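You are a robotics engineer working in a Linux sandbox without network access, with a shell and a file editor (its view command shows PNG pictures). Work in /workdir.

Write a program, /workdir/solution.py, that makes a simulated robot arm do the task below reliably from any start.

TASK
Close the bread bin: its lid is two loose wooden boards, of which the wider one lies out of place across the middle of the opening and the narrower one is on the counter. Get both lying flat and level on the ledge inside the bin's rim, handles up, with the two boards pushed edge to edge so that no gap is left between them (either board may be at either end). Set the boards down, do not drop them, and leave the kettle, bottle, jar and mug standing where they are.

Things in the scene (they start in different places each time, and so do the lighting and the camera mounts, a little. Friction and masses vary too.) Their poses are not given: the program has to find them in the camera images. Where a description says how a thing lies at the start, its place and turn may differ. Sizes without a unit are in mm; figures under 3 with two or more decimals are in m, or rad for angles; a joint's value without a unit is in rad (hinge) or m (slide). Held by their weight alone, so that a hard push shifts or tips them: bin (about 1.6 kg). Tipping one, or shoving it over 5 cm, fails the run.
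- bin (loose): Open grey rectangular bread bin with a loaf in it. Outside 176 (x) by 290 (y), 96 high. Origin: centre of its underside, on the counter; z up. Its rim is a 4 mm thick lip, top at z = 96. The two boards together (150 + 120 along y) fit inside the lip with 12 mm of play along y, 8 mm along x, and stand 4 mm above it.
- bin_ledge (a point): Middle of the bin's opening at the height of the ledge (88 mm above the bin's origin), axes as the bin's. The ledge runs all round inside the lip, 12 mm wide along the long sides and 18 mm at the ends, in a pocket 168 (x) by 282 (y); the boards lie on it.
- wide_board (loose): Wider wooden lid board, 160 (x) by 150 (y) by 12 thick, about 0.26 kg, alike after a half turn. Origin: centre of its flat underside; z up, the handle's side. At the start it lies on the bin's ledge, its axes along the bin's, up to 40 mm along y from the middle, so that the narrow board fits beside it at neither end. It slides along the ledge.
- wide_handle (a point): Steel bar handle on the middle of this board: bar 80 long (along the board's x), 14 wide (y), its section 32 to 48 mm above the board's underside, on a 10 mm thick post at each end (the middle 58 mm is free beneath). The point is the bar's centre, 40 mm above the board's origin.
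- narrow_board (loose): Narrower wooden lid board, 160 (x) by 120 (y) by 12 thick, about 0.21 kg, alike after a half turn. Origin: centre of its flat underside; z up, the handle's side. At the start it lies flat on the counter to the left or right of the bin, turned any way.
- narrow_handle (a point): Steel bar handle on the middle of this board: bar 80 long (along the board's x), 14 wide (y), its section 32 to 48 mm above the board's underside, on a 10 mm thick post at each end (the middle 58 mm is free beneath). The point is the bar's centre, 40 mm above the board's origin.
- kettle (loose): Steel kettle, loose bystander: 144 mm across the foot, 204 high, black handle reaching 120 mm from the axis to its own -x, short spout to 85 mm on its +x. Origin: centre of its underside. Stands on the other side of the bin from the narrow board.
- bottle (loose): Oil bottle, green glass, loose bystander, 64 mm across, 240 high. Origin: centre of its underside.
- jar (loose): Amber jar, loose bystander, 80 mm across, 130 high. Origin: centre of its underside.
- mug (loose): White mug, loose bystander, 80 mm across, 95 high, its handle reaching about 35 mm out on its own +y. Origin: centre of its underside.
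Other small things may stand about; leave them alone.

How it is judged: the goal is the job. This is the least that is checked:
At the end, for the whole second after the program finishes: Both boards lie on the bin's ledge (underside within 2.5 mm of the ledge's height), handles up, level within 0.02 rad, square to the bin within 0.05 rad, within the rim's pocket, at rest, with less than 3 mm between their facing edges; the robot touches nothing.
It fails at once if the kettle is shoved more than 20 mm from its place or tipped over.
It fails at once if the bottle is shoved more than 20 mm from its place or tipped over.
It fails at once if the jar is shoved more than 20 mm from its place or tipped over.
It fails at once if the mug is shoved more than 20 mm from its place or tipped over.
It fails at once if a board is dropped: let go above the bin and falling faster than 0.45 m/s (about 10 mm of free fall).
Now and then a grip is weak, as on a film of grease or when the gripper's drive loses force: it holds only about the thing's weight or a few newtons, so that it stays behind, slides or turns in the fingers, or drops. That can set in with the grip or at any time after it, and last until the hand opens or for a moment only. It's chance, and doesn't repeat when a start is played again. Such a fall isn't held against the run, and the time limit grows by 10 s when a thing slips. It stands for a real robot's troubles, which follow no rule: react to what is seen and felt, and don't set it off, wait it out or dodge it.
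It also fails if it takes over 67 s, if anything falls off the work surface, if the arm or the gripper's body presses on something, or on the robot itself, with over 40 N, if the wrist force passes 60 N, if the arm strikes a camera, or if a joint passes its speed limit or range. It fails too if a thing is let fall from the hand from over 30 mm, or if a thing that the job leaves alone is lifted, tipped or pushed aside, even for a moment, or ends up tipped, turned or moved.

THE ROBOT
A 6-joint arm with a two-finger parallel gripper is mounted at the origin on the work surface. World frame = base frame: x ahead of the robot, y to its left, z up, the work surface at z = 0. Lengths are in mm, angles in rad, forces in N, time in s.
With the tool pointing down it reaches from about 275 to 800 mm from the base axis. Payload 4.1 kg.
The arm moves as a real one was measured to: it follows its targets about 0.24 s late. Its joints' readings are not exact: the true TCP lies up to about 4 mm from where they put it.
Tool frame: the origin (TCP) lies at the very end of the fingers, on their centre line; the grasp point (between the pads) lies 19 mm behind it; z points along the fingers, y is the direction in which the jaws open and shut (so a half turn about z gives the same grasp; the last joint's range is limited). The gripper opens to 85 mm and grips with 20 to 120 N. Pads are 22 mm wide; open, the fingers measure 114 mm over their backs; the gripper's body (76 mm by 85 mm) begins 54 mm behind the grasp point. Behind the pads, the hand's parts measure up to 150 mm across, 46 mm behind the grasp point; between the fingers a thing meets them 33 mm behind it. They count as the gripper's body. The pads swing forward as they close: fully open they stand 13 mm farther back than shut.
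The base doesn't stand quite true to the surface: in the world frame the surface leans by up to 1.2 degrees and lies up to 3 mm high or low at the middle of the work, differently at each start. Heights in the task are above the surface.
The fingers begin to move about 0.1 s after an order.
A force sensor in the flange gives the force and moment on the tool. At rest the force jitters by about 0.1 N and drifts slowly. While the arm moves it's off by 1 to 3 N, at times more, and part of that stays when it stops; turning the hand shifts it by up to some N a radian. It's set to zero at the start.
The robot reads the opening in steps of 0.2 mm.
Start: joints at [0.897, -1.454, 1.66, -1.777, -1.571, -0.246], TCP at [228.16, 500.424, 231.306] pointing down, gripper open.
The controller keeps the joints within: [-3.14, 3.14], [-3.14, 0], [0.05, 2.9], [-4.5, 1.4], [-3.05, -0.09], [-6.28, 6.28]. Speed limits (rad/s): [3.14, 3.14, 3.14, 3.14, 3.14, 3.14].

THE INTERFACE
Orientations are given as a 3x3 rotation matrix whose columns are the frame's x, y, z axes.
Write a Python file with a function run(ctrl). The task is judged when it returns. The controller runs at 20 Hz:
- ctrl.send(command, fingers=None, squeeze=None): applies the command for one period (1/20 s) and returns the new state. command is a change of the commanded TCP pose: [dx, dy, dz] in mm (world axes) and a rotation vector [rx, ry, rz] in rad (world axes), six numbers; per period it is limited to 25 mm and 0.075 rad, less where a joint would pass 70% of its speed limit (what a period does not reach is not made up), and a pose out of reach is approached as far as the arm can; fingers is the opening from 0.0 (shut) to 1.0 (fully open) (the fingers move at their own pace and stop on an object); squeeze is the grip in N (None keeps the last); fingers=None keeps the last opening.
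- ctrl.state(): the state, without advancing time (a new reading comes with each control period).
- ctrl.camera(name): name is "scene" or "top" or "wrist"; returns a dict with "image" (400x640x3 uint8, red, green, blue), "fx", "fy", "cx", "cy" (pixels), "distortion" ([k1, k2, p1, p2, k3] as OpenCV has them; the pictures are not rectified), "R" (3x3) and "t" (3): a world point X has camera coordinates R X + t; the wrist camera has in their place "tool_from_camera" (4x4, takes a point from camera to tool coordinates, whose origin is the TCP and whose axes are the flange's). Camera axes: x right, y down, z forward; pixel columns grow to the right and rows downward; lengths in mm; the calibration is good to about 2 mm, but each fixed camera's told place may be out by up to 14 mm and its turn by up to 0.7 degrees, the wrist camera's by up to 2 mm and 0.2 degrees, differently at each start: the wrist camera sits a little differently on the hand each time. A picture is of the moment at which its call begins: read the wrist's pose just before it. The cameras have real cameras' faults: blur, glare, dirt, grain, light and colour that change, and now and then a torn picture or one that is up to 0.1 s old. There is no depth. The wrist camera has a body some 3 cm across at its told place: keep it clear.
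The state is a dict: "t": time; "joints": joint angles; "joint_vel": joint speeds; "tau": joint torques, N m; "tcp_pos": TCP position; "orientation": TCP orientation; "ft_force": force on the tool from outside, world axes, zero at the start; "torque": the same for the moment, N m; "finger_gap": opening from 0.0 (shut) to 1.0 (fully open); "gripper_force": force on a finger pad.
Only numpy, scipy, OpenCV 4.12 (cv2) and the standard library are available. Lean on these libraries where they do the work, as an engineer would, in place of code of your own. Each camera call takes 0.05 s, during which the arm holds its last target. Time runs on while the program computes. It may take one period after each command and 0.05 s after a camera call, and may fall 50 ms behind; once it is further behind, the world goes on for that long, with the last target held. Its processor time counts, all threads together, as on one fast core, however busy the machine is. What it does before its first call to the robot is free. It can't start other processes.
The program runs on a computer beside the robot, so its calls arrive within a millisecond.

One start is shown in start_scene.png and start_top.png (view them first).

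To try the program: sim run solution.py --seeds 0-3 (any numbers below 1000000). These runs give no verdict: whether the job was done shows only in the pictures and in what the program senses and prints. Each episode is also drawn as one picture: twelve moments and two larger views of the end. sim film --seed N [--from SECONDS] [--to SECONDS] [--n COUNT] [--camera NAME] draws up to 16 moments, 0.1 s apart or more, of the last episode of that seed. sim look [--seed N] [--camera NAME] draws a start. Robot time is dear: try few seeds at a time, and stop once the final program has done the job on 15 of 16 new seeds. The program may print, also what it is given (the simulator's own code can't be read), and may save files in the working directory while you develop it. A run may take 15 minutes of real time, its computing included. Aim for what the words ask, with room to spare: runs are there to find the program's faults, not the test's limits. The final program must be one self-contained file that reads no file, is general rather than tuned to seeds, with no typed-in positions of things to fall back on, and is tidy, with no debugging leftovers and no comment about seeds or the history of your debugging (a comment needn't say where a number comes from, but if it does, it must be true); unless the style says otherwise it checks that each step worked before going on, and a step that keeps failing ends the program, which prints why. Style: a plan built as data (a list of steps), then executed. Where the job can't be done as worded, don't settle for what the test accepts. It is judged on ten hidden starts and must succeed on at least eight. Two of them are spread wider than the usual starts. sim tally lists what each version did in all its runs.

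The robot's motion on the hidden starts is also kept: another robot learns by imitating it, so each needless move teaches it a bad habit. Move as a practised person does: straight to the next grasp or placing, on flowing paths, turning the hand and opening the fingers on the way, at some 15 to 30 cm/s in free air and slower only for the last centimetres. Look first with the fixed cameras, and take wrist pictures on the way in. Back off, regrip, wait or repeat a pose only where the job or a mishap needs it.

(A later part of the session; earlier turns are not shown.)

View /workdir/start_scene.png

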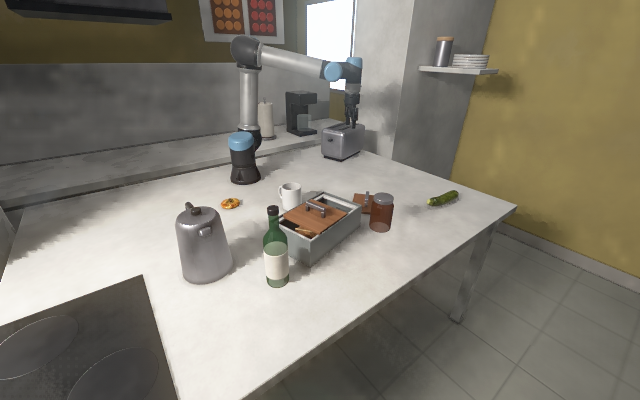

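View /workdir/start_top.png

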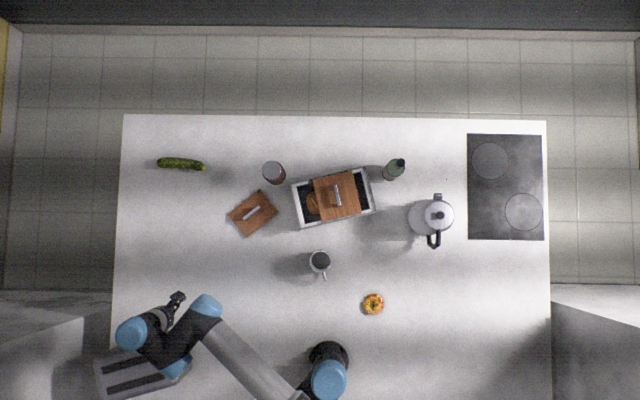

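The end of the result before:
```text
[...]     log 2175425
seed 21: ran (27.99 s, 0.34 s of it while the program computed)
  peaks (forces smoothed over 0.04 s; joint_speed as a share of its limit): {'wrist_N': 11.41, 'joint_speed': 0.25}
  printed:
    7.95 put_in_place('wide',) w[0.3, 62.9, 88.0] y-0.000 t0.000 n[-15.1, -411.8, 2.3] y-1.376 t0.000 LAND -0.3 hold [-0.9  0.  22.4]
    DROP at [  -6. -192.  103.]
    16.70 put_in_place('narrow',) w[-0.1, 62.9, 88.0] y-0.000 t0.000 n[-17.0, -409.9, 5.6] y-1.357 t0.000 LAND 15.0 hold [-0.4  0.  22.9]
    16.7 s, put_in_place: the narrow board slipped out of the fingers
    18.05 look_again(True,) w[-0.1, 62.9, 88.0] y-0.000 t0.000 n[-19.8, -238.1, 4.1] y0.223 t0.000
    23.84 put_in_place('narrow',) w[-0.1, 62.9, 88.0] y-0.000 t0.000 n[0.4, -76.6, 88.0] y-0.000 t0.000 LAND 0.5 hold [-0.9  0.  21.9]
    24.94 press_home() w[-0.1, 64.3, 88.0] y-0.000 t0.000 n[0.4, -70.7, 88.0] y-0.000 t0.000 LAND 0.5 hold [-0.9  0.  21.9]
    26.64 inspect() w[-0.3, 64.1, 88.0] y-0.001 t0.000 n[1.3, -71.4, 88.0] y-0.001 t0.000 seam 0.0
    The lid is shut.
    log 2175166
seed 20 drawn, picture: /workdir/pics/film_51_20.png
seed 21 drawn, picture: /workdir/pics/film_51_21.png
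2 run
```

```bash
cd /workdir && cat -n solution.py | sed -n 1,430p
```

```bash
cd /workdir && cat -n solution.py | sed -n 431,900p
```

View /workdir/pics/film_51_20.png

```text
     1	"""Close the bread bin: slide the wide board to one end, lay the narrow one beside it, push them together.
     2	
     3	The fixed cameras give rough places, wrist pictures taken on the way in give exact ones, and the force sensor
     4	ends each set-down. The job is a list of steps made from what is seen (make_plan). A step that does not work
     5	raises Mishap; the robot then frees its hand, looks again and makes a new list.
     6	Units are mm, rad, N and s. A pose is a 4x4 matrix, in the world frame unless said otherwise.
     7	"""
     8	from collections import Counter, deque, namedtuple
     9	from functools import partial
    10	from itertools import permutations, product
    11	
    12	import cv2
    13	import numpy as np
    14	from scipy.ndimage import gaussian_filter1d, uniform_filter1d
    15	from scipy.spatial.transform import Rotation
    16	
    17	cv2.setNumThreads(1)
    18	
    19	# The things: half sizes and heights
    20	BOARD_X, BOARD_TOP = 80.0, 12.0
    21	BOARD_Y = {"wide": 75.0, "narrow": 60.0}
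    22	BAR_X, BAR_Y, BAR_BOTTOM, BAR_TOP = 40.0, 7.0, 32.0, 48.0
    23	RIM_X, RIM_Y, RIM_Z = 88.0, 145.0, 96.0
    24	POCKET_X, POCKET_Y, LEDGE_Z = 84.0, 141.0, 88.0
    25	OPENING_X, OPENING_Y = 72.0, 123.0
    26	BOTTLE = ((32.0, 185.0), (17.0, 240.0))     # radius and height of the body and of the neck
    27	EDGE_INSET = 1.0                            # outlines show about this far inside their true place
    28	
    29	# The robot
    30	PERIOD = 0.05
    31	STROKE = 85.0
    32	OPEN_GAP = 48.0
    33	SQUEEZE = 60.0
    34	SPEED, ACCELERATION, TURN_RATE = 290.0, 750.0, 1.2
    35	TOUCH_SPEED, TOUCH_FORCE, BUMP_FORCE = 12.0, 4.5, 15.0
    36	HAND_BALLS = np.array([[0, 30, -10, 16], [0, -30, -10, 16], [0, 45, -65, 28], [0, -45, -65, 28],
    37	                       [0, 0, -110, 50], [77, -18, -141, 25], [0, 0, -200, 50]], float)  # tool x, y, z, radius
    38	
    39	# The job
    40	GRIP_HEIGHT = 22.0          # fingertips above a board's underside
    41	END_GAP = 3.0               # left between the wide board and the end of the pocket
    42	PUSH_THROUGH = 2.0          # how far the narrow board shoves the wide one, so that their edges meet
    43	CARRY_Z = 150.0             # a carried board's underside clears the rim, the mug, the jar and the other handle
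    44	OVER_ALL_Z = 275.0          # clears the bottle too
    45	HOP = 4.5                   # how far a board is raised to move it along the ledge
    46	OVERRUN = 8.0               # how far past the expected touch a set-down may go
    47	LANDING_TOLERANCE = 5.0     # a board that lands higher than this has met the lip
    48	GOOD_FIT, SURE_FIT = 0.75, 0.85
    49	
    50	X, Y, Z = np.eye(3)
    51	FREE_BETWEEN_PADS = np.array([1, 0, 1, 0, 1, 0])    # the shifts and turns, in tool axes, that the pads leave free
    52	
    53	
    54	class Mishap(Exception):
    55	    """A step did not work."""
    56	
    57	
    58	class Slip(Mishap):
    59	    """The grip did not hold."""
    60	
    61	
    62	# ---------------------------------------------------------------- geometry
    63	
    64	def pose(position=(0, 0, 0), turn=(0, 0, 0)):
    65	    T = np.eye(4)
    66	    T[:3, :3] = cv2.Rodrigues(np.asarray(turn, float))[0]
    67	    T[:3, 3] = position
    68	    return T
    69	
    70	
    71	def apply(T, points):
    72	    return np.asarray(points, float) @ T[:3, :3].T + T[:3, 3]
    73	
    74	
    75	def between(A, B):
    76	    """Pose B in the frame of pose A."""
    77	    return np.linalg.inv(A) @ B
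    78	
    79	
    80	def rotvec(T):
    81	    return Rotation.from_matrix(T[:3, :3]).as_rotvec()
    82	
    83	
    84	def change(A, B):
    85	    """The shift and the turn, in world axes, that take pose A to pose B."""
    86	    return np.concatenate([B[:3, 3] - A[:3, 3], rotvec(B[:3, :3] @ A[:3, :3].T)])
    87	
    88	
    89	def changed(T, step):
    90	    """Pose T after a shift and a turn about its own origin, both in world axes."""
    91	    return pose(T[:3, 3] + step[:3], step[3:]) @ pose(-T[:3, 3]) @ T
    92	
    93	
    94	def yaw_of(T):
    95	    return np.arctan2(T[1, 0], T[0, 0])
    96	
    97	
    98	def tilt_of(T):
    99	    return np.arccos(np.clip(T[2, 2], -1, 1))
   100	
   101	
   102	def length(v):
   103	    return np.linalg.norm(v, axis=-1)
   104	
   105	
   106	def grid(xs, ys, z):
   107	    gx, gy = np.meshgrid(xs, ys, indexing="ij")
   108	    return np.dstack([gx, gy, np.full_like(gx, z)])
   109	
   110	
   111	def facing(T, other):
   112	    """T or its half turn, whichever has its x axis nearer to that of the other pose."""
   113	    return T if T[:3, 0] @ other[:3, 0] >= 0 else T @ HALF_TURN
   114	
   115	
   116	def median_pose(poses):
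   117	    return changed(poses[-1], np.median([change(poses[-1], T) for T in poses], 0))
   118	
   119	
   120	def steady_pose(poses):
   121	    """The best pose from a descent's pictures: the latest ones, less those whose height shows them stale or misread."""
   122	    usual = sorted(T[2, 3] for T in poses[-5:])[len(poses[-5:]) // 2]
   123	    return median_pose([T for T in poses if abs(T[2, 3] - usual) < 3][-3:])
   124	
   125	
   126	HALF_TURN = pose(turn=np.pi * Z)
   127	GRIP = pose(GRIP_HEIGHT * Z, np.pi * X)     # the tool in the frame of the board it grips, and the reverse
   128	
   129	
   130	# ---------------------------------------------------------------- vision
   131	
   132	# A straight edge: points along it in the thing's own frame, the direction across it in which the picture's
   133	# value falls, which map of the picture that is, and how much the edge counts.
   134	Edge = namedtuple("Edge", "points across channel weight")
   135	Fit = namedtuple("Fit", "pose quality")
   136	LIGHT, WOOD, GREEN = range(3)
   137	SIDES = (X, -X, Y, -Y)
   138	
   139	# How far a fit may stray from its first guess: along, then about, the thing's own x, y and z
   140	LYING = (30, 30, 20, 0.0005, 0.0005, 0.3)
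   141	AT_KNOWN_HEIGHT = (30, 30, 0.02, 0.0005, 0.0005, 0.3)
   142	SQUARE_AT_KNOWN_HEIGHT = (30, 30, 0.02, 0.0005, 0.0005, 0.0005)
   143	NEAR_KNOWN_HEIGHT = (30, 30, 1, 0.0005, 0.0005, 0.3)
   144	ANY_WAY = (50, 50, 50, 0.5, 0.5, 0.5)
   145	JUST_GRIPPED = (10, 2, 10, 0.001, 0.02, 0.01)
   146	BETWEEN_PADS = (10, 0.05, 10, 0.0005, 0.1, 0.0005)
   147	
   148	
   149	class View:
   150	    """One picture with its camera's pose, as white-balanced maps of brightness, wood colour and green."""
   151	
   152	    def __init__(self, shot, tool=None):
   153	        self.shot, self.tool = shot, tool
   154	        if tool is None:
   155	            self.from_world = np.vstack([np.column_stack([shot["R"], shot["t"]]), [0, 0, 0, 1]])
   156	        else:
   157	            self.from_world = np.linalg.inv(tool @ shot["tool_from_camera"])
   158	        self.eye = np.linalg.inv(self.from_world)[:3, 3]
   159	        rgb = cv2.GaussianBlur(shot["image"].astype(np.float32), (0, 0), 0.7)
   160	        some = rgb[::8, ::8].reshape(-1, 3)
   161	        greys = some[(some.min(1) > 0.68 * some.max(1)) & (some.min(1) > 12)]
   162	        white = np.median(greys, 0) if len(greys) > 50 else np.full(3, max(some.mean(), 12.0))
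   163	        self.maps = cv2.transform(rgb, np.array([[1 / 3, 1 / 3, 1 / 3], [0.75, 0, -0.75], [-0.5, 1, -0.5]]) / white)
   164	
   165	    def project(self, points):
   166	        c = apply(self.from_world, points)
   167	        depth = np.maximum(c[..., 2], 1.0)
   168	        x, y = c[..., 0] / depth, c[..., 1] / depth
   169	        k1, k2, p1, p2, k3 = self.shot["distortion"]
   170	        r = np.minimum(x * x + y * y, 2.0)
   171	        radial = 1 + r * (k1 + r * (k2 + r * k3))
   172	        u = x * radial + 2 * p1 * x * y + p2 * (r + 2 * x * x)
   173	        v = y * radial + 2 * p2 * x * y + p1 * (r + 2 * y * y)
   174	        return np.stack([self.shot["fx"] * u + self.shot["cx"], self.shot["fy"] * v + self.shot["cy"]], -1)
   175	
   176	    def sample(self, points):
   177	        """The three maps' values at a 2-D array of world points."""
   178	        pixels = self.project(points).astype(np.float32)
   179	        return cv2.split(cv2.remap(self.maps, pixels, None, cv2.INTER_LINEAR, borderMode=cv2.BORDER_REPLICATE))
   180	
   181	    def sees(self, points):
   182	        """Which points are inside the picture and not behind the robot's own fingers."""
   183	        u, v = np.moveaxis(self.project(points), -1, 0)
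   184	        height, width = self.maps.shape[:2]
   185	        seen = (u > 4) & (u < width - 5) & (v > 4) & (v < height - 5)
   186	        if self.tool is not None:
   187	            tip_u, tip_v = self.project(apply(self.tool, 14 * X))
   188	            seen &= (v < tip_v) | (abs(u - tip_u) > 105 + 1.6 * (v - tip_v))
   189	        return seen
   190	
   191	    def half_pixel(self, point):
   192	        """The size of half a pixel at a point."""
   193	        return 0.5 * length(point - self.eye) / self.shot["fx"]
   194	
   195	    def at_height(self, point, z):
   196	        """Where the line of sight through a point meets the height z."""
   197	        return self.eye + (point - self.eye) * (z - self.eye[2]) / (point[2] - self.eye[2])
   198	
   199	
   200	def side_points(side, half_x, half_y, z, spacing=5.0):
   201	    """Points along one side of a rectangle, short of its corners."""
   202	    out, half = (half_x, half_y) if side[0] else (half_y, half_x)
   203	    along = np.linspace(4 - half, half - 4, int(2 * half / spacing))
   204	    return side * out + along[:, None] * (Y if side[0] else X) + z * Z
   205	
   206	
   207	def board_edges(name, eye):
   208	    """The outline of a board, and that of its bar against the wood, as seen from eye (in the board's frame)."""
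   209	    edges = []
   210	    for side in SIDES:
   211	        flank_shows = eye @ side > (BOARD_X if side[0] else BOARD_Y[name])
   212	        z = 0 if flank_shows else BOARD_TOP
   213	        edges.append(Edge(side_points(side, BOARD_X - EDGE_INSET, BOARD_Y[name] - EDGE_INSET, z), side, WOOD, 1.0))
   214	    for side in (Y, -Y):
   215	        z = BAR_BOTTOM if eye @ side > BAR_Y else BAR_TOP
   216	        edges.append(Edge(side_points(side, BAR_X - 8, BAR_Y, z, 6.0), -side, WOOD, 0.1))
   217	    return edges
   218	
   219	
   220	def bin_edges(eye):
   221	    """The inside of the pale ledge and the outside of the darker lip, as seen from eye (in the bin's frame)."""
   222	    edges = []
   223	    for side in SIDES:
   224	        inner = side_points(side, OPENING_X - EDGE_INSET, OPENING_Y - EDGE_INSET, LEDGE_Z, 4.0)
   225	        edges.append(Edge(inner, -side, LIGHT, 1.0))
   226	        if eye @ side < (RIM_X if side[0] else RIM_Y):
   227	            outer = side_points(side, RIM_X - EDGE_INSET, RIM_Y - EDGE_INSET, RIM_Z, 8.0)
   228	            edges.append(Edge(outer, -side, LIGHT, 0.2))
   229	    return edges
   230	
   231	
   232	def visible(view, T, edges, boards):
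   233	    """The edges of a thing at pose T, cut down to what is in view and not in line with one of the boards."""
   234	    points = apply(T, np.vstack([edge.points for edge in edges]))
   235	    free = view.sees(points)
   236	    for name, board in boards.items():
   237	        p, eye = (apply(np.linalg.inv(board), q) for q in (points, view.eye))
   238	        for z in (0, BOARD_TOP):
   239	            hit = eye + (p - eye) * ((z - eye[2]) / (p[:, 2:] - eye[2]))
   240	            free &= (abs(hit[:, 0]) > BOARD_X + 4) | (abs(hit[:, 1]) > BOARD_Y[name] + 4)
   241	    masks = np.split(free, np.cumsum([len(edge.points) for edge in edges])[:-1])
   242	    return [edge._replace(points=edge.points[mask]) for edge, mask in zip(edges, masks) if mask.sum() > 3]
   243	
   244	
   245	def profile(view, T, edge, offsets):
   246	    """The picture across an edge, and how sharply it falls: a row for each point, a column for each offset."""
   247	    light, wood, _ = view.sample(apply(T, edge.points[:, None] + edge.across * offsets[:, None]))
   248	    if edge.channel == WOOD:
   249	        values = wood / (light.mean(1, keepdims=True) + 0.15)
   250	    else:   # the power favours the ledge's bright top over its half-lit flank
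   251	        values = (np.maximum(light, 0) / (light.max(1, keepdims=True) + 0.05)) ** 2.5
   252	    return values, -7 * gaussian_filter1d(values, 2.0, axis=1, order=1, mode="nearest")
   253	
   254	
   255	def trace_edge(view, T, edge, reach, step):
   256	    """Vote for the best straight line within reach of an edge; return each point's offset and trust."""
   257	    span = int(reach / step) + 4
   258	    offsets = step * np.arange(-span, span + 1)
   259	    values, strength = profile(view, T, edge, offsets)
   260	    support = 1.5 * strength.clip(0) / (strength.max(1, keepdims=True).clip(0) + 0.1)
   261	    if edge.channel == WOOD:    # unlike the loaf's outline or the grain, a board's edge has wood on one side only
   262	        woody = np.clip(values / np.maximum(values.max(1, keepdims=True), 0.05), 0, 0.6) / 0.6
   263	        padded = np.pad(woody, ((0, 0), (6, 6)), mode="edge")
   264	        support += padded[:, :-12] - 0.5 * padded[:, 12:]
   265	    rows = np.arange(len(strength))
   266	    along = length(edge.points - edge.points[0])
   267	    slants = np.outer(np.linspace(-0.6, 0.6, 9) * span / BOARD_X, along - along.mean())
   268	    columns = np.clip(np.rint(slants[..., None]).astype(int) + np.arange(len(offsets)), 0, 2 * span)
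   269	    votes = support[rows[:, None], columns].mean(1) - 0.15 * (offsets / reach) ** 2
   270	    slant, middle = np.unravel_index(votes.argmax(), votes.shape)
   271	    near = np.clip(columns[slant, :, middle, None] + np.arange(-3, 4), 1, 2 * span - 1)
   272	    best = near[rows, strength[rows[:, None], near].argmax(1)]
   273	    before, peak, after = (strength[rows, best + k] for k in (-1, 0, 1))
   274	    fraction = np.clip(0.5 * (after - before) / np.maximum(2 * peak - before - after, 1e-6), -1, 1)
   275	    return offsets[best] + step * fraction, np.clip((peak - 0.03) / 0.12, 0, 1)
   276	
   277	
   278	def fit_edges(view, edges_from, guess, reaches, doubt, boards):
   279	    """Move a pose from its guess until the model's edges lie on the picture's, searching ever less far.
   280	    The quality is the weighted share of the visible edge points that found their edge."""
   281	    T, stiffness = guess, np.diag(1 / np.square(doubt))
   282	    for reach in reaches:
   283	        eye = apply(np.linalg.inv(T), view.eye)
   284	        edges = visible(view, T, edges_from(eye), boards)
   285	        if sum(len(edge.points) * edge.weight for edge in edges) < 10:
   286	            return Fit(guess, 0.0)
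   287	        counts = [len(edge.points) for edge in edges]
   288	        model = np.vstack([edge.points for edge in edges])
   289	        across = np.repeat([edge.across for edge in edges], counts, 0)
   290	        importance = np.repeat([edge.weight for edge in edges], counts)
   291	        step = view.half_pixel(apply(T, model.mean(0)))
   292	        offset, trust = np.hstack([trace_edge(view, T, edge, reach, step) for edge in edges])
   293	        # Each point found, the edge's direction and the eye span a plane on which the model's point belongs.
   294	        found = model + across * offset[:, None]
   295	        normals = np.cross(np.cross(Z, across), found - eye)
   296	        normals /= length(normals)[:, None]
   297	        J = np.hstack([normals, np.cross(model, normals)])
   298	        gap = np.sum(normals * (found - model), 1)
   299	        strayed = change(np.eye(4), between(guess, T))
   300	        move = np.zeros(6)
   301	        for scale in np.geomspace(max(reach, 3 * step), max(reach / 4, 2 * step, 1.0), 4):
   302	            weighted = J.T * (trust * importance / (1 + ((gap - J @ move) / scale) ** 2))
   303	            move = np.linalg.solve(weighted @ J + stiffness, weighted @ gap - stiffness @ strayed)
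   304	        T = T @ pose(move[:3], move[3:])
   305	    matched = (abs(gap - J @ move) < max(4 * step, 2.2)) & (trust > 0.25)
   306	    return Fit(T, float(np.average(matched, weights=importance)))
   307	
   308	
   309	def fit_board(view, name, guess, reaches, doubt, others=None):
   310	    return fit_edges(view, partial(board_edges, name), guess, reaches, doubt, others or {})
   311	
   312	
   313	def fit_bin(view, guess, boards):
   314	    """Fit the bin at its guess's height. Glare changes its apparent size, so its distance may give a little
   315	    in the fit and is put right afterwards."""
   316	    fit = fit_edges(view, bin_edges, guess, (8, 3), NEAR_KNOWN_HEIGHT, boards)
   317	    ledge = apply(fit.pose, LEDGE_Z * Z)
   318	    return Fit(pose(view.at_height(ledge, guess[2, 3] + LEDGE_Z) - ledge) @ fit.pose, fit.quality)
   319	
   320	
   321	def peaks(points, score, count):
   322	    """Indices of the highest peaks of a score on a grid of points, well apart."""
   323	    score, found = score.copy(), []
   324	    for _ in range(count):
   325	        found.append(np.unravel_index(score.argmax(), score.shape))
   326	        score[length(points - points[found[-1]]) < 70] = -np.inf
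   327	    return found
   328	
   329	
   330	def find_bars(view, points, yaws, count):
   331	    """The likeliest handle bars (bar-shaped holes in the wood colour) on a level grid of points, as poses."""
   332	    light, colour, _ = view.sample(points)
   333	    wood = np.clip(colour / (light + 0.1), 0, 0.36)
   334	    cell = length(points[1, 0] - points[0, 0])
   335	    ticks = cell * np.arange(-(60 // cell), 60 // cell + 1)
   336	    u, v = np.meshgrid(ticks, ticks, indexing="ij")
   337	    scores = []
   338	    for yaw in yaws:
   339	        along, across = abs(u * np.cos(yaw) + v * np.sin(yaw)), v * np.cos(yaw) - u * np.sin(yaw)
   340	        bar = (along < BAR_X - 2) & (abs(across) < BAR_Y - 1)
   341	        ring = (along < 56) & (abs(across) < 30) & ((along > BAR_X + 6) | (abs(across) > BAR_Y + 5))
   342	        left, right, hole = (cv2.filter2D(wood, -1, (mask / mask.sum()).astype(np.float32))
   343	                             for mask in (ring & (across > 0), ring & (across < 0), bar))
   344	        scores.append(np.minimum(left, right) - hole)
   345	    which = np.argmax(scores, 0)
   346	    best = np.max(scores, 0) * view.sees(points)
   347	    return [pose(points[index], yaws[which[index]] * Z) for index in peaks(points, best, count)]
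   348	
   349	
   350	def board_under(view, bar, z, lean=(0, 0, 0)):
   351	    """The board whose bar appears where `bar` does and lies as high as on a level board at height z."""
   352	    T = bar.copy()
   353	    T[:3, 3] = view.at_height(bar[:3, 3], z + BAR_TOP)
   354	    return T @ pose(turn=lean) @ pose(-BAR_TOP * Z)
   355	
   356	
   357	def guess_bin(view, wide):
   358	    """Roughly, the bin under the wide board: the place along the board's y where the ledge's ends show best."""
   359	    step = view.half_pixel(wide[:3, 3])
   360	    shifts = step * np.arange(-int(66 / step), int(66 / step) + 1)
   361	    T = wide @ pose(-LEDGE_Z * Z)
   362	    votes = 0
   363	    for side in (Y, -Y):
   364	        end = Edge(side_points(side, OPENING_X, OPENING_Y, LEDGE_Z), Y, LIGHT, 1.0)
   365	        clear = abs(side[1] * OPENING_Y + shifts) > BOARD_Y["wide"] + 4
   366	        votes += np.clip(-side[1] * profile(view, T, end, shifts)[1], 0, 1).mean(0) * clear
   367	    return T @ pose(shifts[gaussian_filter1d(votes, 1.5 / step).argmax()] * Y)
   368	
   369	
   370	def find_bottles(top, side, xs, ys):
   371	    """Where the bottle may stand: from above a lone green spot with a dark cap, from the side green high up."""
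   372	    cell = xs[1] - xs[0]
   373	
   374	    def greenness(view, z):
   375	        light, colour, green = view.sample(grid(xs, ys, z))
   376	        return (green - 0.25 * colour) / (light + 0.2)
   377	
   378	    def blur(values, radius):
   379	        return cv2.GaussianBlur(values, (0, 0), radius / cell)
   380	
   381	    def disc(radius):
   382	        return cv2.getStructuringElement(cv2.MORPH_ELLIPSE, (2 * int(radius / cell) + 1,) * 2)
   383	
   384	    shoulder = blur(greenness(top, 165), 11)
   385	    ring = disc(60)
   386	    ring[1:-1, 1:-1] -= disc(60 - cell)
   387	    spot = np.maximum(shoulder - cv2.dilate(shoulder, ring), 0)
   388	    dark = -np.log(np.maximum(top.sample(grid(xs, ys, 235))[LIGHT], 0) + 0.3)
   389	    cap = np.maximum(blur(dark, 7) - blur(dark, 25), 0)
   390	    neck = blur(sum(greenness(side, z) for z in (160, 175, 190)) / 3, 6)
   391	    neck = cv2.dilate(np.clip(neck - blur(neck, 60), 0, 0.08), disc(40))
   392	    score = spot * (cap + 0.03) * (neck + 0.02)
   393	    points = grid(xs, ys, 0)
   394	    return [points[index][:2] for index in peaks(points, score, 3) if score[index] > 0.25 * score.max()]
   395	
   396	
   397	def shows_handle_up(view, name, T):
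   398	    """Whether the picture has wood all over a board's face, and steel where its bar should be."""
   399	    def woodiness(points):
   400	        light, wood, _ = view.sample(points)
   401	        return wood / (light + 0.05)
   402	
   403	    xs = np.linspace(-1, 1, 12)
   404	    face = apply(T, grid(xs * (BOARD_X - 8), np.array([-1, -0.7, 0.7, 1]) * (BOARD_Y[name] - 8), BOARD_TOP))
   405	    bar = apply(T, grid(xs * (BAR_X - 8), np.array([-4.0, 0.0, 4.0]), BAR_TOP))
   406	    if min(view.sees(face).mean(), view.sees(bar).mean()) < 0.6:
   407	        return False
   408	    on_face, on_bar = woodiness(face)[view.sees(face)], woodiness(bar).min(1)
   409	    level = np.median(on_face)
   410	    return level > 0.1 and np.mean(on_face > 0.4 * level) > 0.85 and np.mean(on_bar < 0.6 * level) > 0.7
   411	
   412	
   413	def search_board(view, name, others):
   414	    """Find a board that may lie anywhere in a wrist picture, level or leaning."""
   415	    ticks = np.arange(-260, 261, 5.0)
   416	    middle = view.tool[:3, 3]
   417	    bars = [bar for z in (0, LEDGE_Z) for bar in find_bars(
   418	        view, grid(middle[0] + ticks, middle[1] + ticks, z + BAR_TOP), np.arange(16) * np.pi / 16, 2)]
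   419	    taken = [view.project(apply(T, BAR_TOP * Z)) for T in others.values()]
   420	    bars = [bar for bar in bars if all(length(view.project(bar[:3, 3]) - pixel) > 25 for pixel in taken)]
   421	    best = Fit(None, 0.0)
   422	    for (lean, doubt), bar in product([(0 * Z, LYING), (0 * Z, ANY_WAY)] + [(0.6 * s, ANY_WAY) for s in SIDES], bars):
   423	        guess = board_under(view, bar, max(bar[2, 3] - BAR_TOP, 60 * length(lean)), lean)
   424	        fit = fit_board(view, name, guess, (24, 12, 6, 3), doubt, others)
   425	        if fit.quality > best.quality and -15 < fit.pose[2, 3] < CARRY_Z and shows_handle_up(view, name, fit.pose):
   426	            best = fit
   427	        if best.quality > 0.93:
   428	            break
   429	    return best
   430
```

```text
   431	
   432	def seam_width(view, wide, side):
   433	    """The width of the strip without wood colour along the wide board's edge on the given side of y."""
   434	    step = view.half_pixel(wide[:3, 3])
   435	    offsets = step * np.arange(-int(10 / step), int(20 / step))
   436	    line = side_points(side * Y, BOARD_X - 5, BOARD_Y["wide"], BOARD_TOP)
   437	    line = line[view.sees(apply(wide, line))]
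   438	    if len(line) < 8:
   439	        return np.inf
   440	    wood = np.median(view.sample(apply(wide, line[:, None] + side * Y * offsets[:, None]))[WOOD], 0)
   441	    level = min(np.median(wood[offsets < -5]), np.median(wood[offsets > 13]))
   442	    return step * np.count_nonzero((wood < 0.65 * level) & (offsets > -7) & (offsets < 10))
   443	
   444	
   445	# ---------------------------------------------------------------- motion
   446	
   447	Route = namedtuple("Route", "poses distance")
   448	
   449	
   450	def make_route(start, goal, corners=(), turn_from=0.0, turn_until=0.0):
   451	    """Poses from start to goal, rounding each corner (point, radius). The hand turns between turn_from mm
   452	    after the start and turn_until mm before the goal."""
   453	    points = [start[:3, 3], *(point for point, _ in corners), goal[:3, 3]]
   454	    line = [points[0]]
   455	    u = np.linspace(0, 1, 40)[:, None]
   456	    for k, (corner, radius) in enumerate(corners):
   457	        ends = []
   458	        for neighbour, shared in ((points[k], k > 0), (points[k + 2], k < len(corners) - 1)):
   459	            room = max(length(neighbour - corner), 1e-6)
   460	            ends.append(corner + (neighbour - corner) * min(radius / room, 0.5 if shared else 1.0))
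   461	        line.extend((1 - u) ** 2 * ends[0] + 2 * u * (1 - u) * corner + u ** 2 * ends[1])
   462	    line = np.array(line + [points[-1]])
   463	    along = np.concatenate([[0], np.cumsum(length(np.diff(line, axis=0)) + 1e-4)])
   464	    distance = np.linspace(0, along[-1], 200)
   465	    squeeze = min(1.0, 0.6 * along[-1] / max(turn_from + turn_until, 1e-6))
   466	    share = np.interp(distance, [squeeze * turn_from, along[-1] - squeeze * turn_until], [0, 1])
   467	    share = uniform_filter1d(share, 21, mode="nearest")
   468	    share = (share - share[0]) / (share[-1] - share[0])
   469	    poses = np.tile(np.eye(4), (len(distance), 1, 1))
   470	    poses[:, :3, :3] = Rotation.from_rotvec(np.outer(share, change(start, goal)[3:])).as_matrix() @ start[:3, :3]
   471	    poses[:, :3, 3] = np.column_stack([np.interp(distance, along, column) for column in line.T])
   472	    return Route(poses, distance)
   473	
   474	
   475	def speed_limits(route, slow_at_end):
   476	    """The highest speed at each pose of a route, given its bends, the hand's turning and the stop at its end."""
   477	    spacing = route.distance[1]
   478	    bend = length(np.gradient(np.gradient(route.poses[:, :3, 3], spacing, axis=0), spacing, axis=0))
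   479	    turning = np.linalg.norm(np.gradient(route.poses[:, :3, :3], spacing, axis=0), axis=(1, 2)) / np.sqrt(2)
   480	    limit = np.min([np.sqrt(1.3 * ACCELERATION / (bend + 1e-9)), TURN_RATE / (turning + 1e-9),
   481	                    np.minimum(SPEED, slow_at_end(route.distance[-1] - route.distance))], 0)
   482	    for k in range(len(limit) - 2, -1, -1):
   483	        limit[k] = min(limit[k], np.sqrt(limit[k + 1] ** 2 + 2 * ACCELERATION * spacing))
   484	    return limit
   485	
   486	
   487	def clearance(route, balls, bottles):
   488	    """The least distance between the bottles and balls (x, y, z, radius) that move with the tool."""
   489	    poses = route.poses[::3]
   490	    centres = np.einsum("nij,bj->nbi", poses[:, :3, :3], balls[:, :3]) + poses[:, None, :3, 3]
   491	    return min((np.min(np.maximum(length(centres[..., :2] - bottle) - radius, centres[..., 2] - height) - balls[:, 3])
   492	                for bottle in bottles for radius, height in BOTTLE), default=np.inf)
   493	
   494	
   495	class Robot:
   496	    """The arm, its gripper and its cameras."""
   497	
   498	    def __init__(self, ctrl):
   499	        self.ctrl = ctrl
   500	        self.state = ctrl.state()
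   501	        self.target = self.tool
   502	        self.forces = deque([self.state["ft_force"]], maxlen=6)
   503	
   504	    @property
   505	    def tool(self):
   506	        T = pose(self.state["tcp_pos"])
   507	        T[:3, :3] = self.state["orientation"]
   508	        return T
   509	
   510	    @property
   511	    def gap(self):
   512	        return STROKE * self.state["finger_gap"]
   513	
   514	    @property
   515	    def holds_bar(self):
   516	        return abs(self.gap - 2 * BAR_Y) < 3.5
   517	
   518	    @property
   519	    def grips_firmly(self):
   520	        return self.state["gripper_force"] > SQUEEZE / 3
   521	
   522	    def send(self, target=None, gap=None, squeeze=None):
   523	        """Command one period; without a target the last one is held."""
   524	        target = self.target if target is None else target
   525	        self.forces.append(self.state["ft_force"])
   526	        self.state = self.ctrl.send(change(self.target, target), None if gap is None else gap / STROKE, squeeze)
   527	        self.target = target
   528	
   529	    def wait(self, done, seconds, **fingers):
   530	        for _ in range(round(seconds / PERIOD)):
   531	            if done():
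   532	                return True
   533	            self.send(**fingers)
   534	        return done()
   535	
   536	    def settle(self, tolerance):
   537	        """Let the arm catch up with its target; if it stops short, it is aimed again from where it is."""
   538	        def arrived():
   539	            return length(self.tool[:3, 3] - goal[:3, 3]) < tolerance
   540	        goal = self.target
   541	        if not self.wait(arrived, 0.9):
   542	            self.target = self.tool
   543	            if length(change(self.tool, goal)[:3]) < 20:
   544	                self.send(goal)
   545	            if not self.wait(arrived, 0.9):
   546	                raise Mishap("the arm does not reach its target")
   547	
   548	    def halt(self):
   549	        """Stop where the arm is now, taking back the lead that its target has."""
   550	        rest = change(self.target, self.tool)
   551	        periods = int(max(length(rest[:3]) / 20, length(rest[3:]) / 0.06)) + 1
   552	        for _ in range(periods):
   553	            self.send(changed(self.target, rest / periods))
   554	
   555	    def look(self):
   556	        self.state = self.ctrl.state()
   557	        return View(self.ctrl.camera("wrist"), self.tool)
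   558	
   559	    def follow(self, route, gap=None, watch=None, every=4, press=None, overrun=0.0):
   560	        """Follow a route smoothly. watch() is called every few periods and may return a better goal, to which
   561	        the route is bent. With `press` (a direction) the route's last `overrun` mm lie past an expected
   562	        contact: the arm then creeps, and stops when it feels it. Returns whether it did."""
   563	        if press is None:
   564	            limits = speed_limits(route, lambda left: 30 + 5.0 * left)
   565	        else:
   566	            limits = speed_limits(route, lambda left: TOUCH_SPEED + 3.5 * np.maximum(left - overrun - 2, 0))
   567	        total, goal = route.distance[-1], route.poses[-1]
   568	        bend, wanted = np.zeros(6), np.zeros(6)
   569	        done, speed, untouched = 0.0, 0.0, None
   570	        for periods in range(1, 400):
   571	            speed = min(speed + ACCELERATION * PERIOD, np.interp(done + speed * PERIOD / 2, route.distance, limits))
   572	            done = min(done + speed * PERIOD, total)
   573	            index = min(int(done / route.distance[1]), len(route.poses) - 2)
   574	            A, B = route.poses[index:index + 2]
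   575	            bend += np.clip(0.3 * (wanted - bend), [-4] * 3 + [-0.012] * 3, [4] * 3 + [0.012] * 3)
   576	            self.send(changed(changed(A, change(A, B) * (done / route.distance[1] - index)), bend), gap)
   577	
   578	            force, usual = self.state["ft_force"], np.median(self.forces, 0)
   579	            left = length(goal[:3, 3] + wanted[:3] - self.tool[:3, 3])
   580	            heading = (B[:3, 3] - A[:3, 3]) / route.distance[1]
   581	            if press is not None and untouched is None and left < overrun + 14 and heading @ press > 0.3:
   582	                untouched = usual
   583	            if untouched is not None and (untouched - force) @ press > TOUCH_FORCE:
   584	                self.halt()
   585	                return True
   586	            if (usual - force) @ heading > BUMP_FORCE:
   587	                self.halt()
   588	                raise Mishap("the hand bumped into something")
   589	            if done >= total and length(wanted[:3] - bend[:3]) < 0.2 and (press is None or left < 0.7):
   590	                return False
   591	            better = watch(periods % every == 0) if watch else None
   592	            if better is not None:
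   593	                wanted = change(goal, better)
   594	        raise Mishap("a move does not come to its end")
   595	
   596	
   597	# ---------------------------------------------------------------- the job
   598	
   599	class Job:
   600	    """What is known of the scene, and the steps that act on it."""
   601	
   602	    def __init__(self, ctrl):
   603	        self.robot = Robot(ctrl)
   604	        self.bin = None
   605	        self.boards = {}        # where each board last lay
   606	        self.rough = set()      # the things that only the fixed cameras have seen
   607	        self.bottles = []
   608	        self.towards = None     # along the bin, to the wide board's end
   609	        self.seam = np.inf      # the gap between the boards, if both were seen since the last move on them
   610	        self.in_work = None     # the name of the board being worked on
   611	        self.hold = None        # its pose in the tool's frame, while it is gripped
   612	        self.at_grip = None     # that pose, and the same as the wrist camera saw it, when the fingers had closed
   613	
   614	    # ------------------------------------------------------------ what is known
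   615	
   616	    @property
   617	    def end(self):
   618	        """The sign of the bin's y at the wide board's end."""
   619	        return np.sign(self.bin[:3, 1] @ self.towards)
   620	
   621	    def others(self, name):
   622	        """The other board, if its place is known exactly."""
   623	        return {other: T for other, T in self.boards.items() if other != name and other not in self.rough}
   624	
   625	    def in_bin(self, T):
   626	        return between(self.bin, facing(T, self.bin))
   627	
   628	    def seated(self, name):
   629	        """Whether a board lies level and square on the ledge."""
   630	        T = self.in_bin(self.boards[name])
   631	        return (abs(T[2, 3] - LEDGE_Z) < LANDING_TOLERANCE and tilt_of(T) < 0.035 and abs(yaw_of(T)) < 0.05
   632	                and abs(T[0, 3]) < POCKET_X - BOARD_X + 2.5 and abs(T[1, 3]) < POCKET_Y - BOARD_Y[name] + 3.5)
   633	
   634	    def inner_edge(self, name):
   635	        """The edge of a board that faces the other, measured along the bin towards the wide board's end."""
   636	        return self.end * self.in_bin(self.boards[name])[1, 3] + BOARD_Y[name] * (-1 if name == "wide" else 1)
   637	
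   638	    def play_for_narrow(self):
   639	        return POCKET_Y + self.inner_edge("wide") - 2 * BOARD_Y["narrow"]
   640	
   641	    def closed(self):
   642	        apart = self.inner_edge("wide") - self.inner_edge("narrow")
   643	        return self.seated("wide") and self.seated("narrow") and apart < 8 and self.seam < 2.2
   644	
   645	    def place_for(self, name):
   646	        """The first board in goes to its end, the second to the middle of the room beside it."""
   647	        if name == "narrow":
   648	            y = self.inner_edge("wide") - BOARD_Y["narrow"] - max(self.play_for_narrow() / 2, 3)
   649	        elif self.seated("narrow"):
   650	            y = (self.inner_edge("narrow") + POCKET_Y) / 2
   651	        else:
   652	            y = POCKET_Y - END_GAP - BOARD_Y["wide"]
   653	        place = self.bin @ pose([0, self.end * y, LEDGE_Z])
   654	        return facing(place, self.boards[name]) if self.seated(name) else place
   655	
   656	    def height_over_ledge(self):
   657	        """How far the held board is above the ledge."""
   658	        return self.in_bin(self.robot.tool @ self.hold)[2, 3] - LEDGE_Z
   659	
   660	    # ------------------------------------------------------------ seeing
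   661	
   662	    def see_board(self, view, name, guess):
   663	        """Fit a board near its guess; one that is only roughly known is first found by its bar."""
   664	        if name in self.rough:
   665	            ticks = np.arange(-110, 111, 5.0)
   666	            points = grid(guess[0, 3] + ticks, guess[1, 3] + ticks, guess[2, 3] + BAR_TOP)
   667	            bar = find_bars(view, points, [yaw_of(guess)], 1)[0]
   668	            guess = board_under(view, bar, guess[2, 3])
   669	        return fit_board(view, name, guess, (14, 5, 3), self.doubt_for(name), self.others(name))
   670	
   671	    def doubt_for(self, name):
   672	        """A board on the ledge of an exactly known bin has a known height."""
   673	        return AT_KNOWN_HEIGHT if self.seated(name) and "bin" not in self.rough else LYING
   674	
   675	    def note_board(self, name, T):
   676	        """Take a board's pose from the wrist camera. The first one shows how far out the fixed cameras are."""
   677	        if name == "wide" and name in self.rough:
   678	            shift = T[:3, 3] - self.boards[name][:3, 3]
   679	            self.bin, self.boards["narrow"] = pose(shift) @ self.bin, pose(shift) @ self.boards["narrow"]
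   680	            self.bottles = [bottle + shift[:2] for bottle in self.bottles]
   681	        self.rough.discard(name)
   682	        self.boards[name] = T
   683	
   684	    def see_slip(self, view):
   685	        """How far the board has slid and turned between the pads since it was gripped; None if not seen."""
   686	        gripped, seen = self.at_grip
   687	        guess = view.tool @ changed(seen, change(gripped, self.hold))
   688	        fit = fit_board(view, self.in_work, guess, (12, 4), BETWEEN_PADS, self.others(self.in_work))
   689	        return change(seen, between(view.tool, fit.pose)) * FREE_BETWEEN_PADS if fit.quality > SURE_FIT else None
   690	
   691	    def note_slip(self, slip):
   692	        """Allow for a slip if it is more than the pictures' scatter, and say whether it is."""
   693	        slid = slip is not None and (length(slip[:3]) > 4 or length(slip[3:]) > 0.06)
   694	        if slid:
   695	            self.hold = changed(self.at_grip[0], slip)
   696	        return slid
   697	
   698	    def see_bin_side(self, view):
   699	        """Correct the bin's place across its width from a close picture of its long side."""
   700	        fit = fit_edges(view, bin_edges, self.bin, (5, 3), SQUARE_AT_KNOWN_HEIGHT, self.boards)
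   701	        if fit.quality > 0.6:
   702	            self.bin = self.bin @ pose(between(self.bin, fit.pose)[0, 3] * X)
   703	
   704	    def see_wide_side(self, view):
   705	        """The arm's readings drift as it moves along the bin: with the narrow board in hand over its place,
   706	        take the drift across the bin's width from the wide board's side, and return it as a shift."""
   707	        wide = self.boards["wide"]
   708	        fit = fit_board(view, "wide", wide, (6, 3), SQUARE_AT_KNOWN_HEIGHT, {"narrow": view.tool @ self.hold})
   709	        drift = between(wide, fit.pose)[0, 3]
   710	        shift = pose(drift * wide[:3, 0] if fit.quality > GOOD_FIT and abs(drift) < 5 else 0 * X)
   711	        self.bin, self.boards["wide"] = shift @ self.bin, shift @ wide
   712	        return shift
   713	
   714	    def see_lid(self, view, ignore=0.0):
   715	        """Refit the boards and the bin near where they are thought to be; return the boards not found there.
   716	        The bin and the wide board stay as known from close by unless one has shifted by over `ignore` mm."""
   717	        old_bin, old_wide, missing = self.bin, self.boards["wide"], []
   718	        for name, guess in self.boards.items():
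   719	            fit = fit_board(view, name, guess, (12, 5, 3), self.doubt_for(name), self.others(name))
   720	            if fit.quality > GOOD_FIT and (self.seated(name) or shows_handle_up(view, name, fit.pose)):
   721	                self.note_board(name, fit.pose)
   722	            else:
   723	                missing.append(name)
   724	        drift = change(old_wide, self.boards["wide"])[:3]
   725	        if length(drift) < 8:
   726	            self.bin = pose(drift) @ old_bin
   727	        fit = fit_bin(view, self.bin, self.boards)
   728	        if fit.quality > GOOD_FIT:
   729	            self.bin = fit.pose
   730	        self.seam = np.inf if missing else seam_width(view, facing(self.boards["wide"], self.bin), -self.end)
   731	        if max(length(drift), length(change(old_bin, self.bin)[:3])) < ignore:
   732	            self.bin, self.boards["wide"] = old_bin, old_wide
   733	        return missing
   734	
   735	    # ------------------------------------------------------------ moving
   736	
   737	    def safest(self, routes, balls):
   738	        """The first of the routes that keeps well clear of the bottle, or else one of the clearest."""
   739	        clear = np.array([clearance(route, balls, self.bottles) for route in routes])
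   740	        return routes[np.argmax(clear >= min(25, clear.max() - 4))]
   741	
   742	    def arcs(self, goal, heights, rise, fall):
   743	        """Routes up, across and down to a goal at each height: direct, then swerving to either side.
   744	        rise and fall are the radii of the first and the last bend."""
   745	        start = self.robot.target
   746	        a, b = start[:3, 3], goal[:3, 3]
   747	        sideways = np.cross(Z, b - a) / max(length((b - a)[:2]), 1.0)
   748	        routes = []
   749	        for height, swerve in product(heights, (0, 45, -45, 90, -90)):
   750	            height = max(height, a[2], b[2])
   751	            up, over = np.append(a[:2], height), np.append(b[:2], height)
   752	            corners = [(up, rise), (over, fall)]
   753	            if swerve:
   754	                corners.insert(1, ((up + over) / 2 + swerve * sideways, 120.0))
   755	            routes.append(make_route(start, goal, corners, max(height - a[2] - rise, 0), max(height - b[2] - fall, 0)))
   756	        return routes
   757	
   758	    def route_to_bar(self, name):
   759	        """A route for the open hand, ending in a descent along the board's own vertical."""
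   760	        start, board = self.robot.target, facing(self.boards[name], self.bin)
   761	        goals = [board @ GRIP, board @ HALF_TURN @ GRIP]
   762	        if tilt_of(board) > 0.2:
   763	            goal = max(goals, key=lambda T: T[2, 0])    # the camera goes on the uphill side
   764	            above = apply(goal, -130 * Z)
   765	            height = max(start[2, 3], above[2])
   766	            return make_route(start, goal, [(np.append(above[:2], height), 60.0), (above, 40.0)], 0, 110)
   767	        if length(board[:2, 3] - start[:2, 3]) < 25 and start[2, 3] < board[2, 3] + 130:
   768	            goal = facing(board, start) @ GRIP
   769	            return make_route(start, goal, [(np.append(goal[:2, 3], start[2, 3]), 15.0)], 0, 20)
   770	        heights = (max(board[2, 3] + 150, 200), OVER_ALL_Z)
   771	        return self.safest([route for goal in goals for route in self.arcs(goal, heights, 55, 75)], HAND_BALLS)
   772	
   773	    def route_with_board(self, goal):
   774	        """A route for the loaded hand: straight down if it is over the goal already, else lifted across."""
   775	        start = self.robot.target
   776	        if length(goal[:2, 3] - start[:2, 3]) < 25 and length(change(start, goal)[3:]) < 0.1 and not self.resting():
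   777	            return make_route(start, goal, [(np.append(goal[:2, 3], start[2, 3]), 15.0)], 0, OVERRUN + 15)
   778	        outline = np.vstack([side_points(side, BOARD_X, BOARD_Y[self.in_work], 0, 20.0) for side in SIDES])
   779	        balls = np.vstack([HAND_BALLS, np.column_stack([apply(self.hold, outline), np.full(len(outline), 4)])])
   780	        heights = [self.bin[2, 3] + z + GRIP_HEIGHT for z in (CARRY_Z, OVER_ALL_Z)]
   781	        return self.safest(self.arcs(goal, heights, 45, 32), balls)
   782	
   783	    def resting(self):
   784	        """Whether the held board still lies where it was gripped."""
   785	        return length(change(self.robot.tool @ self.hold, self.boards[self.in_work])[:3]) < 4
   786	
   787	    def pressing_goal(self, place):
   788	        """The tool's pose that would put the held board a little way below a place."""
   789	        return pose(-OVERRUN * Z) @ place @ np.linalg.inv(self.hold)
   790	
   791	    def check_grip(self):
   792	        if not self.robot.holds_bar:
   793	            if self.robot.target[2, 3] < self.robot.tool[2, 3] - 1:
   794	                self.robot.halt()
   795	            raise Slip(f"the {self.in_work} board slipped out of the fingers")
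   796	
   797	    def slide(self, place):
   798	        """Ease the held board along the ledge, just clear of it, and lower it until it is felt to land."""
   799	        start, goal = self.robot.target, self.pressing_goal(place)
   800	        corners = [(start[:3, 3] + HOP * Z, 12.0), (goal[:3, 3] + (OVERRUN + HOP) * Z, 4.0)]
   801	        route = make_route(start, goal, corners, 0, OVERRUN + 10)
   802	        if not self.robot.follow(route, watch=lambda _: self.check_grip(), press=-Z, overrun=OVERRUN):
   803	            self.lower()
   804	
   805	    def lower(self):
   806	        """Lower the held board straight down until it is felt to rest."""
   807	        start = self.robot.target
   808	        drop = np.clip(self.height_over_ledge(), 0, RIM_Z - LEDGE_Z) + OVERRUN
   809	        if not self.robot.follow(make_route(start, pose(-drop * Z) @ start), press=-Z, overrun=OVERRUN):
   810	            raise Mishap(f"nothing is felt under the {self.in_work} board")
   811	
   812	    def carry(self, place, fresh_grip):
   813	        """Carry the held board to a place, watching how it sits in the hand, and lower it until it is felt to
   814	        land. A fresh grip that gives during the lift is a mishap; a later slip is allowed for."""
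   815	        robot, start = self.robot, self.robot.target
   816	        slips = [change(self.at_grip[0], self.hold)] * 2
   817	
   818	        def watch(may_look):
   819	            nonlocal place
   820	            self.check_grip()
   821	            rising = robot.target[2, 3] > robot.tool[2, 3] + 1
   822	            lifting = fresh_grip and rising and length(change(start, robot.target)[:2]) < 25
   823	            away = change(place, robot.tool @ self.hold)
   824	            view = robot.look() if may_look and (lifting or away[2] > 15) else None
   825	            slip = view and self.see_slip(view)
   826	            if lifting and (self.note_slip(slip) or not robot.grips_firmly):
   827	                robot.halt()
   828	                raise Slip(f"the grip on the {self.in_work} board gives way")
   829	            if slip is not None:
   830	                slips.append(slip)
   831	                self.note_slip(np.median(slips[-3:], 0))
   832	            if view and fresh_grip and self.in_work == "narrow" and length(away[:2]) < 5 and self.seated("wide"):
   833	                place = self.see_wide_side(view) @ place
   834	            return self.pressing_goal(place)
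   835	
   836	        route = self.route_with_board(self.pressing_goal(place))
   837	        if not robot.follow(route, watch=watch, every=5, press=-Z, overrun=OVERRUN):
   838	            self.lower()
   839	
   840	    def open_hand(self):
   841	        self.robot.send(gap=OPEN_GAP)
   842	        if not self.robot.wait(lambda: self.robot.gap > 2 * BAR_Y + 10, 1.0):
   843	            raise Mishap("the fingers do not open")
   844	        self.hold = None
   845	
   846	    def rise_over(self, point, height, like):
   847	        """Lift the empty hand, pointing down and turned like another pose, to where it sees round a point."""
   848	        start = self.robot.target
   849	        goal = pose(np.append(point[:2], height), yaw_of(like) * Z) @ pose(-25 * X, np.pi * X)
   850	        rise = max(height - start[2, 3] - 50, 1)
   851	        self.robot.follow(make_route(start, goal, [(np.append(start[:2, 3], height), rise)], 50), OPEN_GAP)
   852	        self.robot.settle(2.0)
   853	
   854	    # ------------------------------------------------------------ steps
   855	
   856	    def survey(self):
   857	        """Find both boards, the bin and the bottle, roughly, with the fixed cameras."""
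   858	        top, side = (View(self.robot.ctrl.camera(name)) for name in ("top", "scene"))
   859	        xs, ys = np.arange(150, 950, 5.0), np.arange(-650, 650, 5.0)
   860	        bars = find_bars(top, grid(xs, ys, LEDGE_Z), np.arange(20) * np.pi / 20, 3)
   861	        wides, narrows = ([fit_board(top, name, board_under(top, bar, z), (14, 7), AT_KNOWN_HEIGHT) for bar in bars]
   862	                          for name, z in (("wide", LEDGE_Z), ("narrow", 0)))
   863	        bins = [fit_bin(top, guess_bin(top, wide.pose), {"wide": wide.pose}) for wide in wides]
   864	        w, n = max(permutations(range(len(bars)), 2), key=lambda pair: (
   865	            wides[pair[0]].quality + bins[pair[0]].quality + narrows[pair[1]].quality - 0.1 * sum(pair)))
   866	        if min(wides[w].quality, narrows[n].quality) < 0.55 or length(change(bars[w], bars[n])[:3]) < 140:
   867	            raise Mishap("the top camera does not show both boards clearly")
   868	        self.boards = {"wide": wides[w].pose, "narrow": narrows[n].pose}
   869	        self.rough = {"bin", *self.boards}
   870	        self.bin = facing(bins[w].pose, np.eye(4))
   871	        self.bottles = find_bottles(top, side, xs, ys)
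   872	        self.towards = self.bin[:3, 1] * (-1 if self.in_bin(self.boards["narrow"])[1, 3] > 0 else 1)
   873	
   874	    def reach(self, name):
   875	        """Bring the open fingers round a board's bar, steering by wrist pictures taken on the way."""
   876	        robot, self.in_work, self.seam = self.robot, name, np.inf
   877	        route = self.route_to_bar(name)
   878	        self.boards[name] = route.poses[-1] @ GRIP
   879	        with_bin = name == "wide" and "bin" in self.rough
   880	        seen, bins_from_board = [], []
   881	
   882	        def watch(may_look):
   883	            away = between(self.boards[name] @ GRIP, robot.tool)[:3, 3]
   884	            if name in self.rough and length(away) < 60:
   885	                robot.halt()
   886	                raise Mishap(f"the wrist camera does not show the {name} board")
   887	            if not may_look or length(away[:2]) > 110 or length(away) < 30:
   888	                return None
   889	            view = robot.look()
   890	            fit = self.see_board(view, name, self.boards[name])
   891	            if fit.quality < GOOD_FIT:
   892	                return None
   893	            seen.append(fit.pose)
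   894	            self.note_board(name, steady_pose(seen))
   895	            if with_bin:
   896	                bin_fit = fit_bin(view, guess_bin(view, fit.pose), {name: fit.pose})
   897	                if bin_fit.quality > 0.65:
   898	                    bins_from_board.append(between(fit.pose, bin_fit.pose))
   899	            return self.boards[name] @ GRIP
   900
```

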